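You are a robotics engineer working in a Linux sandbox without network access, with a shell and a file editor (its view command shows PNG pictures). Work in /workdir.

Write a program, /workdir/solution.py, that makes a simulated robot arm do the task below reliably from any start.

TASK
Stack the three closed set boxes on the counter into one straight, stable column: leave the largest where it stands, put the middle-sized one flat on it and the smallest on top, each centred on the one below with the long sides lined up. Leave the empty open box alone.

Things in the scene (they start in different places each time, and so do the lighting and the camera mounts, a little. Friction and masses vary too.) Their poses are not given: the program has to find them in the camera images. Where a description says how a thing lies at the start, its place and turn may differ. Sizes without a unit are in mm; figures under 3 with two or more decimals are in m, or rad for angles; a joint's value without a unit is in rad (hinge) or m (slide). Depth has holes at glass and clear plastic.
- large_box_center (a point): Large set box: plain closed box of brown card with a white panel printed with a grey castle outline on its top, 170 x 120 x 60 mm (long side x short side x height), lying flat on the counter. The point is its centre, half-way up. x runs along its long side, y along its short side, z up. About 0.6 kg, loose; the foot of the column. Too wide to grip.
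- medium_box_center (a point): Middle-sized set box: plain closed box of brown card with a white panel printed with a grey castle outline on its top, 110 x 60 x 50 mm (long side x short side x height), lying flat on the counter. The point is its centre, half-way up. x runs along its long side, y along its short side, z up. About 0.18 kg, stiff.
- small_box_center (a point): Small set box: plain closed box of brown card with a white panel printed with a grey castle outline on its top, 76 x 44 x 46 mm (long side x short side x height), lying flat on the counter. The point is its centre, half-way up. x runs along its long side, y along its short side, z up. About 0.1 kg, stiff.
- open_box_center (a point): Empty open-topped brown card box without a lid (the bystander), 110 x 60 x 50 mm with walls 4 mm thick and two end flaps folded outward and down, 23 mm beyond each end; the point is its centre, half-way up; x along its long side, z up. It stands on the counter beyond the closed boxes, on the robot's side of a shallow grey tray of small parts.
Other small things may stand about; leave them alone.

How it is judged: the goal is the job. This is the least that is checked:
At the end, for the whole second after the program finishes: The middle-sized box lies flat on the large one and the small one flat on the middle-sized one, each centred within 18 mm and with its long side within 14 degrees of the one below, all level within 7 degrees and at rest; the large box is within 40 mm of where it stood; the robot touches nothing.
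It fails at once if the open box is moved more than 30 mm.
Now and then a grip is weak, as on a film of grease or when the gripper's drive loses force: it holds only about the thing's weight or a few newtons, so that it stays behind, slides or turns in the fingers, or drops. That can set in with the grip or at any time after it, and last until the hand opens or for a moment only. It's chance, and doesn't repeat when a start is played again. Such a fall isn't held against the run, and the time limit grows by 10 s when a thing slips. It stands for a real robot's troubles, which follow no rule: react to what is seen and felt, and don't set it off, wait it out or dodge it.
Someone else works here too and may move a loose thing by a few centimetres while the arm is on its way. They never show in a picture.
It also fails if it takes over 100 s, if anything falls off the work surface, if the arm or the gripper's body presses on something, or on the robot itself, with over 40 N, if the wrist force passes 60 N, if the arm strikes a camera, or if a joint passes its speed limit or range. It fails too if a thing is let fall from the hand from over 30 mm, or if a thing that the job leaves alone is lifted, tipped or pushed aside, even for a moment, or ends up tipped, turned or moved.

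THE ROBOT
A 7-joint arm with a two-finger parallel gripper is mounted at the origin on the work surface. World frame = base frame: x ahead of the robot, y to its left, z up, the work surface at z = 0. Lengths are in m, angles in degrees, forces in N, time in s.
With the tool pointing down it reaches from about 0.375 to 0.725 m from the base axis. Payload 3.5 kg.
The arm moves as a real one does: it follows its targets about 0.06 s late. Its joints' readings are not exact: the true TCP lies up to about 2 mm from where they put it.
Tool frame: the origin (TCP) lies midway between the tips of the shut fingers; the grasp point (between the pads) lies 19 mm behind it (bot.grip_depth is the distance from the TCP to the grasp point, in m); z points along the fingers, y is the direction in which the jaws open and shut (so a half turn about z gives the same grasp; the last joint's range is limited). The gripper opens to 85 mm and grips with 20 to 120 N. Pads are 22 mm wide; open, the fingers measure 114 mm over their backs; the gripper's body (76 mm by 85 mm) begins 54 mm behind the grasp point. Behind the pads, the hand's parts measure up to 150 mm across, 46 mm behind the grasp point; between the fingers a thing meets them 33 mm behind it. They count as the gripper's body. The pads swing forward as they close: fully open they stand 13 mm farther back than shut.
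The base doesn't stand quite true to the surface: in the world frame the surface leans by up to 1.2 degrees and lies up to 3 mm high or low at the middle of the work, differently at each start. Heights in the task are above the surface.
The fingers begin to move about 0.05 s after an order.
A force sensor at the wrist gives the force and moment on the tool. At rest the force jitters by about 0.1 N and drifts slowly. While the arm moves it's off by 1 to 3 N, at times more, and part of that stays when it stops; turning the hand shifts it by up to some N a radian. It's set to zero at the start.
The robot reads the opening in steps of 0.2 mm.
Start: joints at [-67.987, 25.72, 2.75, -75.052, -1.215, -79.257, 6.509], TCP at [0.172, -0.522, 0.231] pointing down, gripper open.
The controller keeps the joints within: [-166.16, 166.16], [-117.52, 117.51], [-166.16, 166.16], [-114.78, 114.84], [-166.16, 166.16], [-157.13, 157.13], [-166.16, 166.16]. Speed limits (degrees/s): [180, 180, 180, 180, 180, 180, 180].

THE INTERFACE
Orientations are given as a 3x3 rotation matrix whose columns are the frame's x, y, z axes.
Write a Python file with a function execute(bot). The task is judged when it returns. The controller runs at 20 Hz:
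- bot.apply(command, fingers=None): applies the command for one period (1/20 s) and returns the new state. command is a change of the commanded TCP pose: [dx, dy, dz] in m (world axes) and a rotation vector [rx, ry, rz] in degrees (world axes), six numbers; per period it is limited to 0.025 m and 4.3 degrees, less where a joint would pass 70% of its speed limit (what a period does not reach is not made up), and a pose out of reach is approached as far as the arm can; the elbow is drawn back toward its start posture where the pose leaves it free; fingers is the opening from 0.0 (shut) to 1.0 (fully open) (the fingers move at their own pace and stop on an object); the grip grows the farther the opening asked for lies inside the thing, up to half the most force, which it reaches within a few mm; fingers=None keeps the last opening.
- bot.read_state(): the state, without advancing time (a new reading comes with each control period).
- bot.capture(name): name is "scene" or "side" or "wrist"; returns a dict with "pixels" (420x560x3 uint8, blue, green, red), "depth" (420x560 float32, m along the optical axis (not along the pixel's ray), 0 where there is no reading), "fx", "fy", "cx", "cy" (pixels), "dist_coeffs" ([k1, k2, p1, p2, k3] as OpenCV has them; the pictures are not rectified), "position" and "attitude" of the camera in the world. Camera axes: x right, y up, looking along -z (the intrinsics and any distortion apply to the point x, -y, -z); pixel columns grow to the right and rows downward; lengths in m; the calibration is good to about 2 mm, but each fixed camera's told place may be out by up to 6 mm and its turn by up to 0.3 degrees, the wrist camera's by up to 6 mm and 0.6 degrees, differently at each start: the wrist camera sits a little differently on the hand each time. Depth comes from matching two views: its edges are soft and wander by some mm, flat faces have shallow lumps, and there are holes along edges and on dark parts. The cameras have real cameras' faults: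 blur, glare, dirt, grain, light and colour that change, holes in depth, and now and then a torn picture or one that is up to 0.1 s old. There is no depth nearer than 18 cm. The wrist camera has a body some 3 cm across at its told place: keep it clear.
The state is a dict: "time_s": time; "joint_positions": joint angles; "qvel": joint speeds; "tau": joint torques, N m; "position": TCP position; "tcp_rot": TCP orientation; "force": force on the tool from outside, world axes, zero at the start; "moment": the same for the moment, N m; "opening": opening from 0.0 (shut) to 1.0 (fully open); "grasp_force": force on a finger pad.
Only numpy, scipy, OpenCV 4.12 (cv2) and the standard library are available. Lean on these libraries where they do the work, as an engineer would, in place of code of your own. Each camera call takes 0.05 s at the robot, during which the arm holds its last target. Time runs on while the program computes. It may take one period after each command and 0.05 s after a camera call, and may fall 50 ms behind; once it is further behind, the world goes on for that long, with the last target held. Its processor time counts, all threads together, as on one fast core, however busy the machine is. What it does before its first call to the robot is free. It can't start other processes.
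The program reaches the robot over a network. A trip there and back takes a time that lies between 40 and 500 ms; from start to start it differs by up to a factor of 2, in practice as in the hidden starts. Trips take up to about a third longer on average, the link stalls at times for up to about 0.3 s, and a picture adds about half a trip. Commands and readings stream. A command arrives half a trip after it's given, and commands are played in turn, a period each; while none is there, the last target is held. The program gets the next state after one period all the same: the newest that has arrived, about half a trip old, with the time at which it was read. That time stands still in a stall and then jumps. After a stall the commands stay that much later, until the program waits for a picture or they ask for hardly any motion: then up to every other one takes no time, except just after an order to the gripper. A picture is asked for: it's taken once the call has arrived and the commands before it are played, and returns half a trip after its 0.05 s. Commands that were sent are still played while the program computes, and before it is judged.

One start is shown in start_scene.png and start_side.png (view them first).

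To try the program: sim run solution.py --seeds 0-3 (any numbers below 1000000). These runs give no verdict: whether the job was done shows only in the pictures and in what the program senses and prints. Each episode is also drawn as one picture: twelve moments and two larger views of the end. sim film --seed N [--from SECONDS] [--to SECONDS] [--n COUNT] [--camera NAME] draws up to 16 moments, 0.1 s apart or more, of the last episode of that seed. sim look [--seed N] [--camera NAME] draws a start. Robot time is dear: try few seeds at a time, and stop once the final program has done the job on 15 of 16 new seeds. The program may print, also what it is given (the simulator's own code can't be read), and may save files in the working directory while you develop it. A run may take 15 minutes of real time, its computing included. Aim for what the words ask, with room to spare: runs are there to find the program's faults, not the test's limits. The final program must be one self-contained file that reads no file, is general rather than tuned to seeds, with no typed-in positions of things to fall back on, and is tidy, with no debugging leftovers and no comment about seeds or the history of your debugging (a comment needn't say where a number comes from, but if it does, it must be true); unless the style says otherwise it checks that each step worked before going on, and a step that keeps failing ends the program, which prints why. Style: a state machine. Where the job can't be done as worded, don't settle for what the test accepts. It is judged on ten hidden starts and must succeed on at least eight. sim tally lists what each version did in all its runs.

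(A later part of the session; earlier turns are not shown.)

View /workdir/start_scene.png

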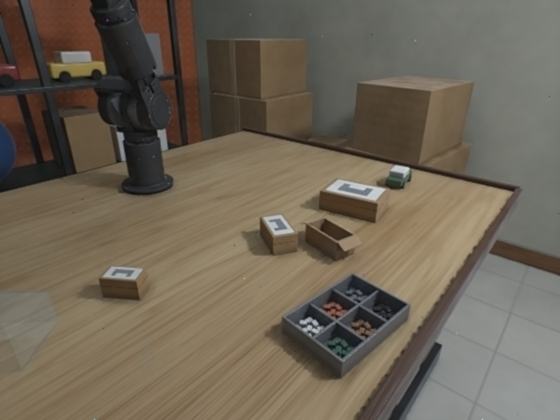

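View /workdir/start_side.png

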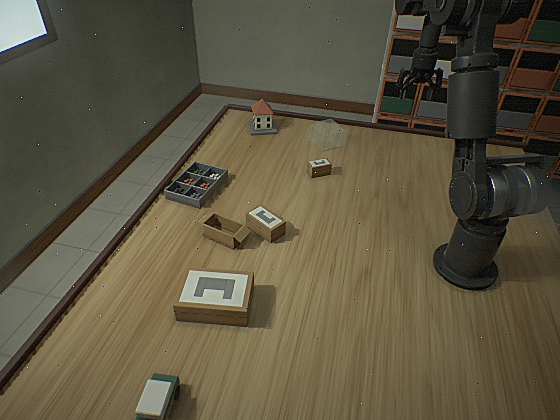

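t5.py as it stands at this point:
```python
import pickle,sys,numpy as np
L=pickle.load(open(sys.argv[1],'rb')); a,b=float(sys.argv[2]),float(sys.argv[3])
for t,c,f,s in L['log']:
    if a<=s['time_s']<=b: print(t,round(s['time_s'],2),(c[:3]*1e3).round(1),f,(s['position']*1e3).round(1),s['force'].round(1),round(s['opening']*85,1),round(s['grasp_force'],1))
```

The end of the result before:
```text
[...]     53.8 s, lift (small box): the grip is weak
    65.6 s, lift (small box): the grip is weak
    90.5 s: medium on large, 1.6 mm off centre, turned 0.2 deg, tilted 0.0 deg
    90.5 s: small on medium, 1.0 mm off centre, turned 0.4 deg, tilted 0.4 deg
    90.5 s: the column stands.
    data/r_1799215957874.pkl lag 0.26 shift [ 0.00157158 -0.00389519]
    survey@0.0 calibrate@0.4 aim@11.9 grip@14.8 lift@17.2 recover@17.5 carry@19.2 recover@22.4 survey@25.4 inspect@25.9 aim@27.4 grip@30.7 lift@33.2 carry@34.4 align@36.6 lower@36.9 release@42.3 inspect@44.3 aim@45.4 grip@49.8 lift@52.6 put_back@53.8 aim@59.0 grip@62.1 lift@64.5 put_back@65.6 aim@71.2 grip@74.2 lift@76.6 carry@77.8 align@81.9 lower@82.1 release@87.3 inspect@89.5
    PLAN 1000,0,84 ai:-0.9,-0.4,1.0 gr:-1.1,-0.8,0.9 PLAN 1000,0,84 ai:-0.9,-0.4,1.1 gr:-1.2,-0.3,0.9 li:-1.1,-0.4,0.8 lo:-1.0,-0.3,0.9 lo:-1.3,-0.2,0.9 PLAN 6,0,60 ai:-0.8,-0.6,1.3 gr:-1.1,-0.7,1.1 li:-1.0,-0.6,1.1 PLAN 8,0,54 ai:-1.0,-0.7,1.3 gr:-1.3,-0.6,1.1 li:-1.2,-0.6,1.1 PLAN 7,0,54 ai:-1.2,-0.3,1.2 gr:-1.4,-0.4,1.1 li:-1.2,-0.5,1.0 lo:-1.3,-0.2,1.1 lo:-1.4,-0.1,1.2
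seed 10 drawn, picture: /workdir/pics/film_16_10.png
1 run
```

```bash
cd /workdir; python - <<'E'
import pickle,glob,numpy as np
for f in sorted(glob.glob('data/r_*.pkl')):
    L=pickle.load(open(f,'rb')); out=[];last=None
    for t,c,ff,s in L['log']:
        g=s['grasp_force']
        if last is None or abs(g-last)>7: out.append(f"{t[:2]}{s['time_s']:.1f}:{g:.0f}(fz{s['force'][2]:.0f})"); last=g
    print(f,' '.join(out))
E
sim film --seed 8 --from 40.6 --to 42.1 --n 12 --camera side; sim film --seed 9 --from 43.9 --to 45.2 --n 12 --camera scene
```

View /workdir/pics/film_14_8.png

View /workdir/pics/film_15_9.png

View /workdir/pics/film_16_10.png

```text
data/r_1799215350631.pkl ca0.7:0(fz0) gr16.8:66(fz3) re28.6:0(fz-0) gr37.6:61(fz2) re49.3:0(fz1)
data/r_1799215358759.pkl ca0.9:0(fz-0) gr17.4:64(fz-1) re32.8:0(fz0) gr42.6:53(fz26) gr42.7:61(fz7) re56.7:0(fz-0)
data/r_1799215363953.pkl ca0.7:0(fz0) gr16.3:64(fz1) re31.2:37(fz2) re31.3:0(fz0) gr42.3:61(fz1) re56.9:0(fz0)
data/r_1799215387814.pkl ca0.9:0(fz-0) gr17.6:67(fz4) li18.0:20(fz0) li18.6:12(fz-2) pu20.3:20(fz2) pu20.9:0(fz0) gr28.1:66(fz4) re42.0:0(fz0) gr53.0:59(fz24) re69.1:0(fz-0)
data/r_1799215580715.pkl ca0.7:0(fz0) gr17.3:67(fz3) li17.8:52(fz-1) ca22.1:0(fz-1) gr32.0:45(fz53) gr32.0:65(fz6) re42.5:1(fz-0) gr52.5:61(fz3) re65.1:0(fz-1)
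data/r_1799215672753.pkl ca0.7:0(fz0) gr16.0:66(fz11) re28.2:0(fz0) gr37.3:55(fz26) ca41.0:0(fz-0)
data/r_1799215772273.pkl ca0.6:0(fz-0) gr16.2:65(fz3) re29.6:35(fz7) re29.7:0(fz-1) gr39.4:55(fz20) gr39.5:63(fz12) ca44.2:0(fz0)
data/r_1799215957874.pkl ca0.7:0(fz0) gr16.8:65(fz3) ca22.0:0(fz-1) gr32.7:66(fz4) re42.5:28(fz1) re42.5:0(fz0) gr52.0:27(fz19) gr52.0:61(fz-0) li52.6:25(fz-1) pu57.3:0(fz0) gr64.0:61(fz1) li64.5:18(fz1) pu69.5:0(fz0) gr76.2:64(fz29) re87.5:25(fz2) re87.6:0(fz-0)
picture: /workdir/pics/part_0_8.png
picture: /workdir/pics/part_1_9.png
```

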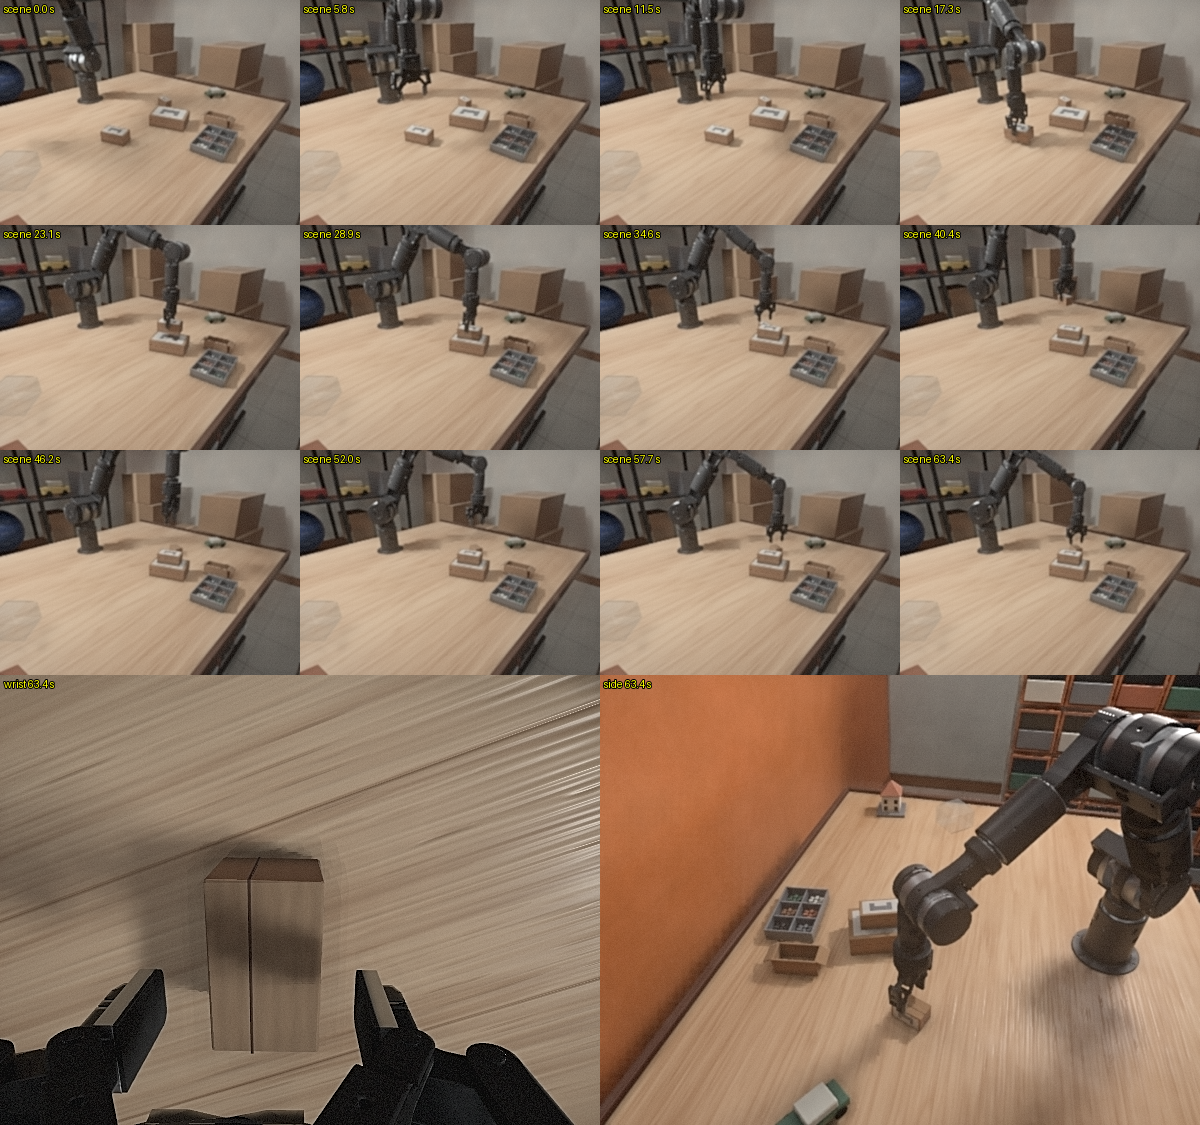

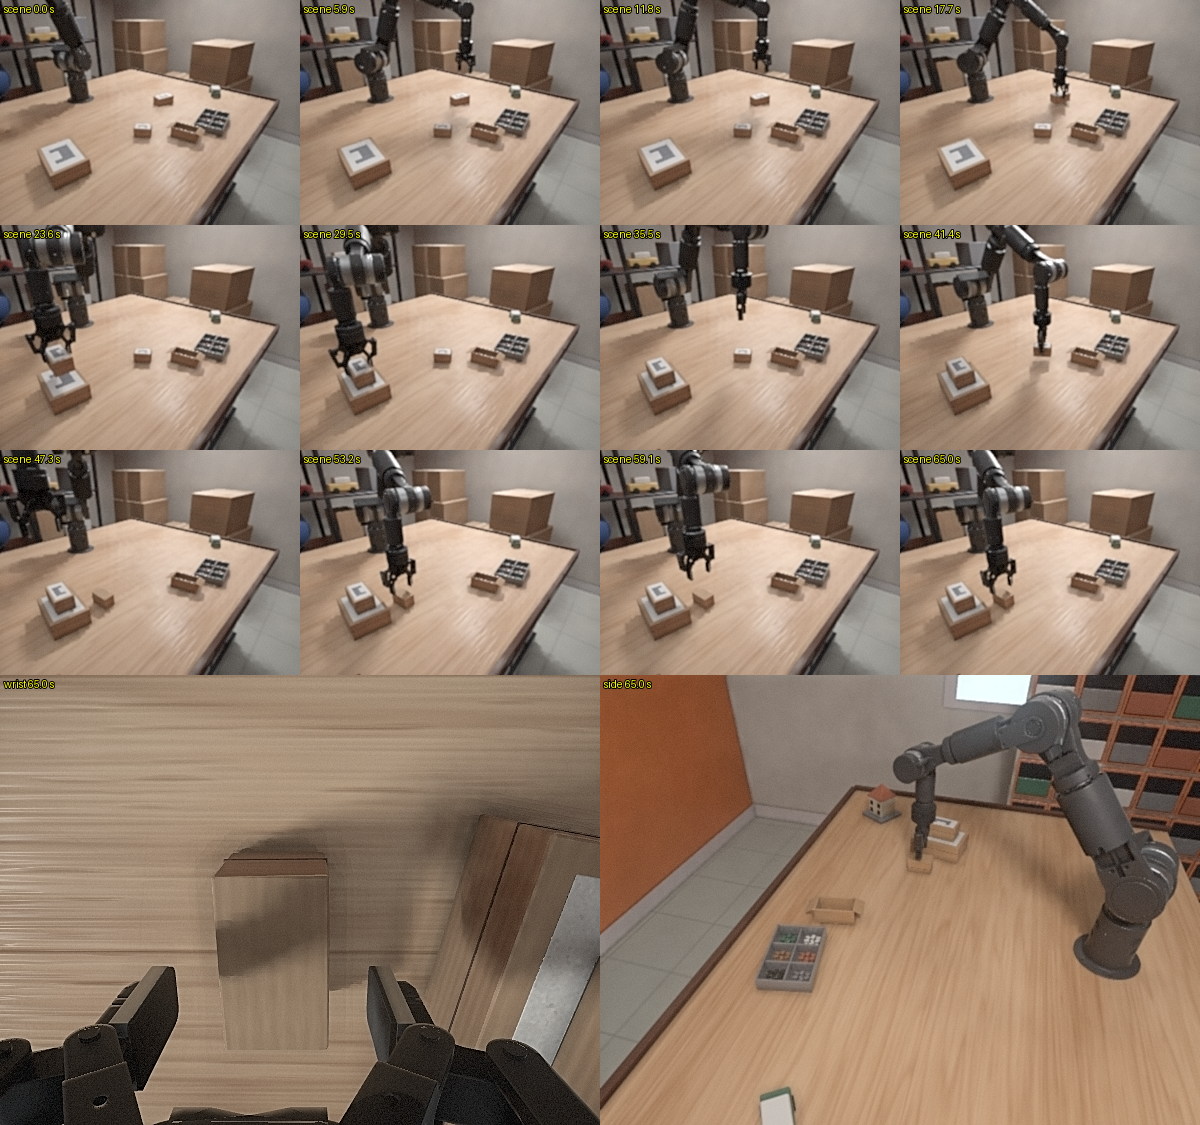

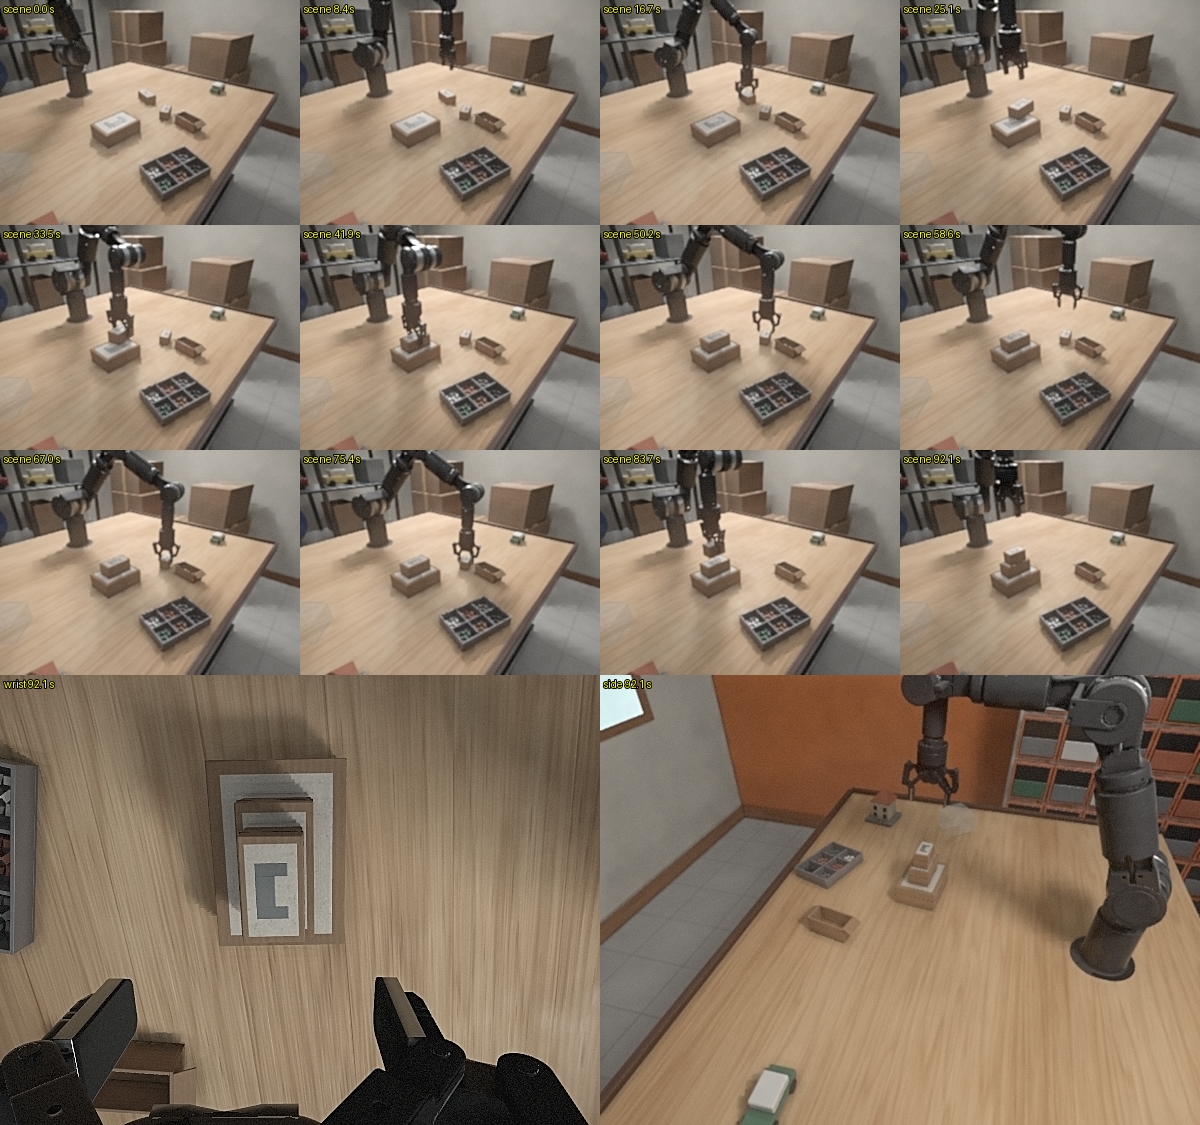

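View /workdir/pics/part_0_8.png

```bash
cd /workdir; python t5.py data/r_1799215580715.pkl 31.6 32.6;python t5.py data/r_1799215580715.pkl 21.7 22.6; python t5.py data/r_1799215957874.pkl 51.8 57.5 | awk 'NR%2'
```

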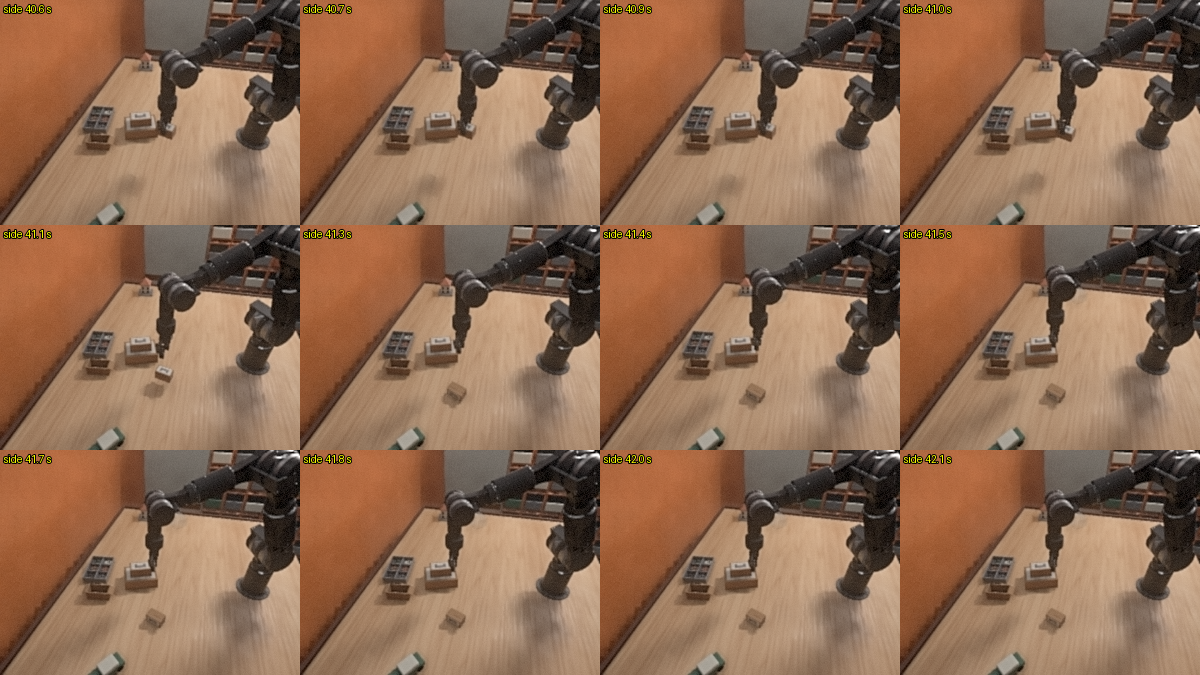

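```text
grip 31.62 [0. 0. 0.] 0.5411764705882353 [452.3 -66.1  20.2] [ 0.4 -1.3  0.2] 84.0 0.0
grip 31.67 [0. 0. 0.] None [452.3 -66.1  20.2] [ 0.4 -1.2  0.1] 84.0 0.0
grip 31.73 [0. 0. 0.] None [452.2 -66.1  20.2] [ 0.5 -1.2  0.1] 84.0 0.0
grip 31.74 [0. 0. 0.] None [452.2 -66.1  20.2] [ 0.3 -1.1  0.1] 84.0 0.0
grip 31.82 [0. 0. 0.] None [452.1 -66.   20.1] [ 0.4 -1.1  0.1] 78.4 0.0
grip 31.88 [0. 0. 0.] None [452.1 -66.   20.1] [ 0.6 -1.1 -0.1] 71.9 0.0
grip 31.93 [0. 0. 0.] None [452.1 -66.   20.1] [ 0.4 -1.1  0.1] 64.9 0.0
grip 31.97 [0. 0. 0.] None [452.  -66.   20.2] [-1.9  3.7 52.7] 58.9 45.0
grip 32.02 [0. 0. 0.] None [452.2 -66.   20.5] [-0.1 -0.5  5.8] 58.7 64.8
grip 32.08 [0. 0. 0.] None [452.2 -66.   20.5] [ 0.1 -0.3  8.7] 58.7 65.1
grip 32.12 [0. 0. 0.] None [452.2 -66.   20.5] [ 0.3 -0.7  7.2] 58.7 65.0
lift 32.42 [0.  0.  0.1] None [452.2 -66.   20.5] [ 0.5 -0.8  5.5] 58.7 64.8
lift 32.47 [0.  0.  0.6] None [452.2 -66.   20.5] [ 0.5 -0.7  5.4] 58.7 64.8
lift 32.54 [0.  0.  1.3] None [452.2 -66.   20.5] [ 0.5 -0.8  5.3] 58.7 64.8
lift 32.56 [0.  0.  1.9] None [452.2 -66.   20.5] [ 0.4 -0.8  5.4] 58.7 64.8
carry 21.7 [  4.  -13.7  -0. ] None [436.9  77.1 134.1] [ 0.3 -1.3 -0.9] 58.9 50.7
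carry 21.76 [  4.  -13.6  -0. ] None [441.4  61.5 134.1] [ 0.9 -0.1 -2.6] 58.9 50.7
carry 21.8 [  4.  -13.5  -0. ] None [444.7  50.3 134.1] [ 0.2 -0.7 -2.1] 58.9 50.7
carry 21.85 [  3.9 -13.4  -0. ] None [448.6  36.8 134. ] [ 0.1 -0.2 -0.1] 58.9 50.7
carry 21.88 [  3.9 -13.2  -0. ] 0.7764705882352941 [450.6  30.  134. ] [ 0.6 -0.2 -1.1] 58.9 50.7
carry 21.94 [  3.8 -12.9  -0. ] None [455.9  11.9 134. ] [-1.1  0.2 -3. ] 58.9 50.7
carry 22.01 [  3.7 -12.6  -0. ] None [461.1  -6.1 134. ] [-0.3  0.3 -1.1] 58.9 50.7
carry 22.02 [  3.6 -12.3  -0. ] None [462.4 -10.6 134. ] [-0.2 -0.4 -1.2] 58.9 50.7
carry 22.02 [  3.5 -11.8  -0. ] None [462.4 -10.6 134. ] [-0.2 -0.4 -1.2] 58.9 50.7
carry 22.15 [  3.3 -11.4  -0. ] 0.5411764705882353 [472.2 -43.4 134.3] [ 0.  -0.7 -1. ] 65.9 0.0
carry 22.2 [  3.2 -10.9  -0. ] None [476.4 -56.3 134.1] [0.6 0.4 0.8] 66.1 0.0
carry 22.26 [  3.  -10.3  -0. ] None [475.8 -65.3 135. ] [-0.3 -5.1  2.1] 66.1 0.0
carry 22.31 [ 2.8 -9.8 -0. ] None [479.1 -64.9 134.1] [0.8 6.3 0. ] 66.1 0.0
carry 22.36 [ 2.7 -9.1 -0. ] None [483.1 -75.9 134.1] [ 0.8 -1.6  0.5] 66.1 0.0
carry 22.41 [ 2.5 -8.5 -0. ] None [486.5 -87.9 134.1] [ 1.8 -2.   0.1] 62.6 0.0
carry 22.45 [ 2.3 -7.9 -0. ] None [489.2 -97.3 134.1] [ 1.4 -1.8 -0.4] 56.6 0.0
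carry 22.51 [ 2.1 -7.2 -0. ] None [ 492.9 -109.7  134.1] [ 0.3 -2.1  0.5] 48.0 0.0
recover 22.56 [0. 0. 0.] None [ 495.9 -119.8  134. ] [ 0.6 -1.6  0.2] 46.1 0.0
grip 51.82 [0. 0. 0.] None [592.   97.8  14.8] [-0.3 -0.1  0.3] 60.1 0.0
grip 51.95 [0. 0. 0.] None [591.9  97.8  14.7] [-0.3 -0.3 -0.1] 49.4 0.0
grip 52.05 [0. 0. 0.] None [592.3  97.9  15.1] [ 0.1 -0.3 -0.4] 42.9 60.9
grip 52.15 [0. 0. 0.] None [592.4  97.9  15.1] [ 0.1 -0.2  0.5] 42.9 60.9
lift 52.67 [0.  0.  0.6] None [592.7  98.   15.2] [-0.  -0.2 -0.6] 43.4 24.8
lift 52.75 [0.  0.  1.9] None [592.7  98.   15.2] [-0.2 -0.2 -0.7] 43.4 24.8
lift 52.87 [0.  0.  2.5] None [592.6  98.   15.7] [-0.  -0.5 -0.7] 43.4 24.8
lift 52.98 [0.  0.  1.9] None [591.9  97.9  18.9] [ 0.3 -0.5 -1.4] 43.4 24.8
lift 53.07 [0.  0.  0.6] None [592.4  97.9  23.9] [-0.6 -0.2 -0.8] 43.4 24.8
lift 53.17 [0. 0. 0.] None [592.6  98.   28. ] [-0.3  0.3 -0.6] 43.4 24.8
lift 53.27 [0. 0. 0.] None [592.7  98.   29.8] [ 0.2 -0.1 -0.4] 43.4 24.8
lift 53.35 [0. 0. 0.] None [592.6  98.   30. ] [-0.1 -0.1 -0.8] 43.4 24.8
lift 53.46 [0. 0. 0.] None [592.5  98.   30. ] [-0.1  0.  -0.8] 43.4 24.8
put_back 53.8 [0. 0. 0.] None [592.7  98.   30.2] [-0.2 -0.1 -0.9] 43.4 24.8
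put_back 53.91 [0. 0. 0.] None [592.7  98.   30.2] [-0.2  0.  -0.9] 43.4 24.8
put_back 54.01 [ 0.   0.  -0.4] None [592.6  98.   30.2] [-0.2 -0.1 -0.9] 43.4 24.8
put_back 54.1 [ 0.   0.  -0.4] None [592.6  98.   30.3] [-0.1 -0.1 -0.8] 43.4 24.8
put_back 54.21 [ 0.   0.  -0.4] None [592.6  97.9  30.3] [-0.1  0.1 -0.8] 43.4 24.8
put_back 54.3 [ 0.   0.  -0.4] None [592.8  98.   30.3] [-0.1  0.1 -0.8] 43.4 24.8
put_back 54.41 [ 0.   0.  -0.4] None [593.5  98.1  30.3] [-0.2 -0.1 -0.6] 43.4 24.8
put_back 54.51 [ 0.   0.  -0.4] None [593.7  98.2  29.5] [-0.3 -0.2 -0.8] 43.4 24.8
put_back 54.61 [ 0.   0.  -0.4] None [593.8  98.2  28.3] [-0.2 -0.2 -0.5] 43.4 24.8
put_back 54.71 [ 0.   0.  -0.4] None [593.6  98.2  27.1] [-0.1 -0.1 -0.5] 43.4 24.8
put_back 54.8 [ 0.   0.  -0.4] None [593.3  98.1  25.9] [-0.2  0.2 -0.8] 43.4 24.8
put_back 54.9 [ 0.   0.  -0.4] None [593.   98.1  24.9] [-0.   0.2 -0.5] 43.4 24.8
put_back 55.0 [ 0.   0.  -0.4] None [592.9  98.   24. ] [-0.  -0.1 -0.4] 43.4 24.8
put_back 55.1 [ 0.   0.  -0.4] None [592.8  98.   23.1] [-0.1 -0.2 -0.6] 43.4 24.8
put_back 55.2 [ 0.   0.  -0.4] None [592.7  98.   22.3] [-0.3 -0.6 -0.6] 43.4 24.8
put_back 55.3 [ 0.   0.  -0.4] None [592.7  98.   21.6] [-0.2 -0.1 -0.8] 43.4 24.8
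put_back 55.41 [ 0.   0.  -0.4] None [592.7  98.   20.7] [-0.1 -0.2 -0.8] 43.4 24.8
put_back 55.5 [ 0.   0.  -0.4] None [592.7  98.   20. ] [-0.1 -0.2 -0.8] 43.4 24.8
put_back 55.61 [ 0.   0.  -0.4] None [592.7  98.   19.2] [-0.1 -0.3 -0.5] 43.4 24.8
put_back 55.71 [ 0.   0.  -0.2] None [592.7  98.   18.5] [-0.2 -0.1 -0.8] 43.4 24.8
put_back 55.8 [ 0.   0.  -0.2] None [592.6  98.   17.8] [-0.5 -0.2 -0.8] 43.4 24.8
put_back 55.91 [ 0.   0.  -0.2] None [592.7  98.   17.4] [-0.1 -0.1 -0.5] 43.4 24.8
put_back 55.98 [ 0.   0.  -0.2] None [592.7  98.   17.2] [-0.  -0.3 -0.4] 43.4 24.8
put_back 56.11 [ 0.   0.  -0.2] None [592.7  98.   16.7] [-0.1 -0.3 -0.4] 43.4 24.8
put_back 56.19 [ 0.   0.  -0.2] None [592.7  98.   16.4] [-0.1 -0.2 -0.5] 43.4 24.8
put_back 56.31 [ 0.   0.  -0.2] None [592.7  98.   15.9] [-0.1 -0.2 -0.6] 43.4 24.8
put_back 56.39 [ 0.   0.  -0.2] None [592.7  98.   15.6] [-0.  -0.2 -0.7] 43.4 24.8
put_back 56.51 [ 0.   0.  -0.2] None [592.7  98.   15.2] [-0.3 -0.2 -0.7] 43.4 24.8
put_back 56.61 [ 0.   0.  -0.2] None [592.7  98.   14.9] [-0.4  0.   2. ] 43.4 24.5
put_back 56.69 [0. 0. 0.] None [592.7  97.9  14.8] [-0.4  0.2  2.5] 43.4 24.7
put_back 56.81 [0. 0. 0.] None [592.7  97.9  14.4] [-0.2  0.1  2.6] 43.4 25.0
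put_back 56.89 [0. 0. 0.] None [592.7  97.9  14.2] [-0.2 -0.3  2.5] 43.4 24.9
put_back 56.99 [0. 0. 0.] None [592.7  97.9  14.1] [-0.1 -0.2  2.5] 43.4 24.8
put_back 57.09 [0. 0. 0.] 0.7058823529411764 [592.7  97.9  14. ] [-0.  -0.2  2.4] 43.4 24.8
put_back 57.2 [0. 0. 0.] None [592.7  97.9  14. ] [-0.1 -0.4  2.5] 43.4 24.8
put_back 57.31 [0. 0. 0.] None [592.4  98.   13.7] [-0.  -0.1  0.1] 51.7 0.0
put_back 57.4 [0.  0.  0.1] None [592.4  98.1  13.6] [ 0.1 -0.1  0.1] 59.8 0.0
```

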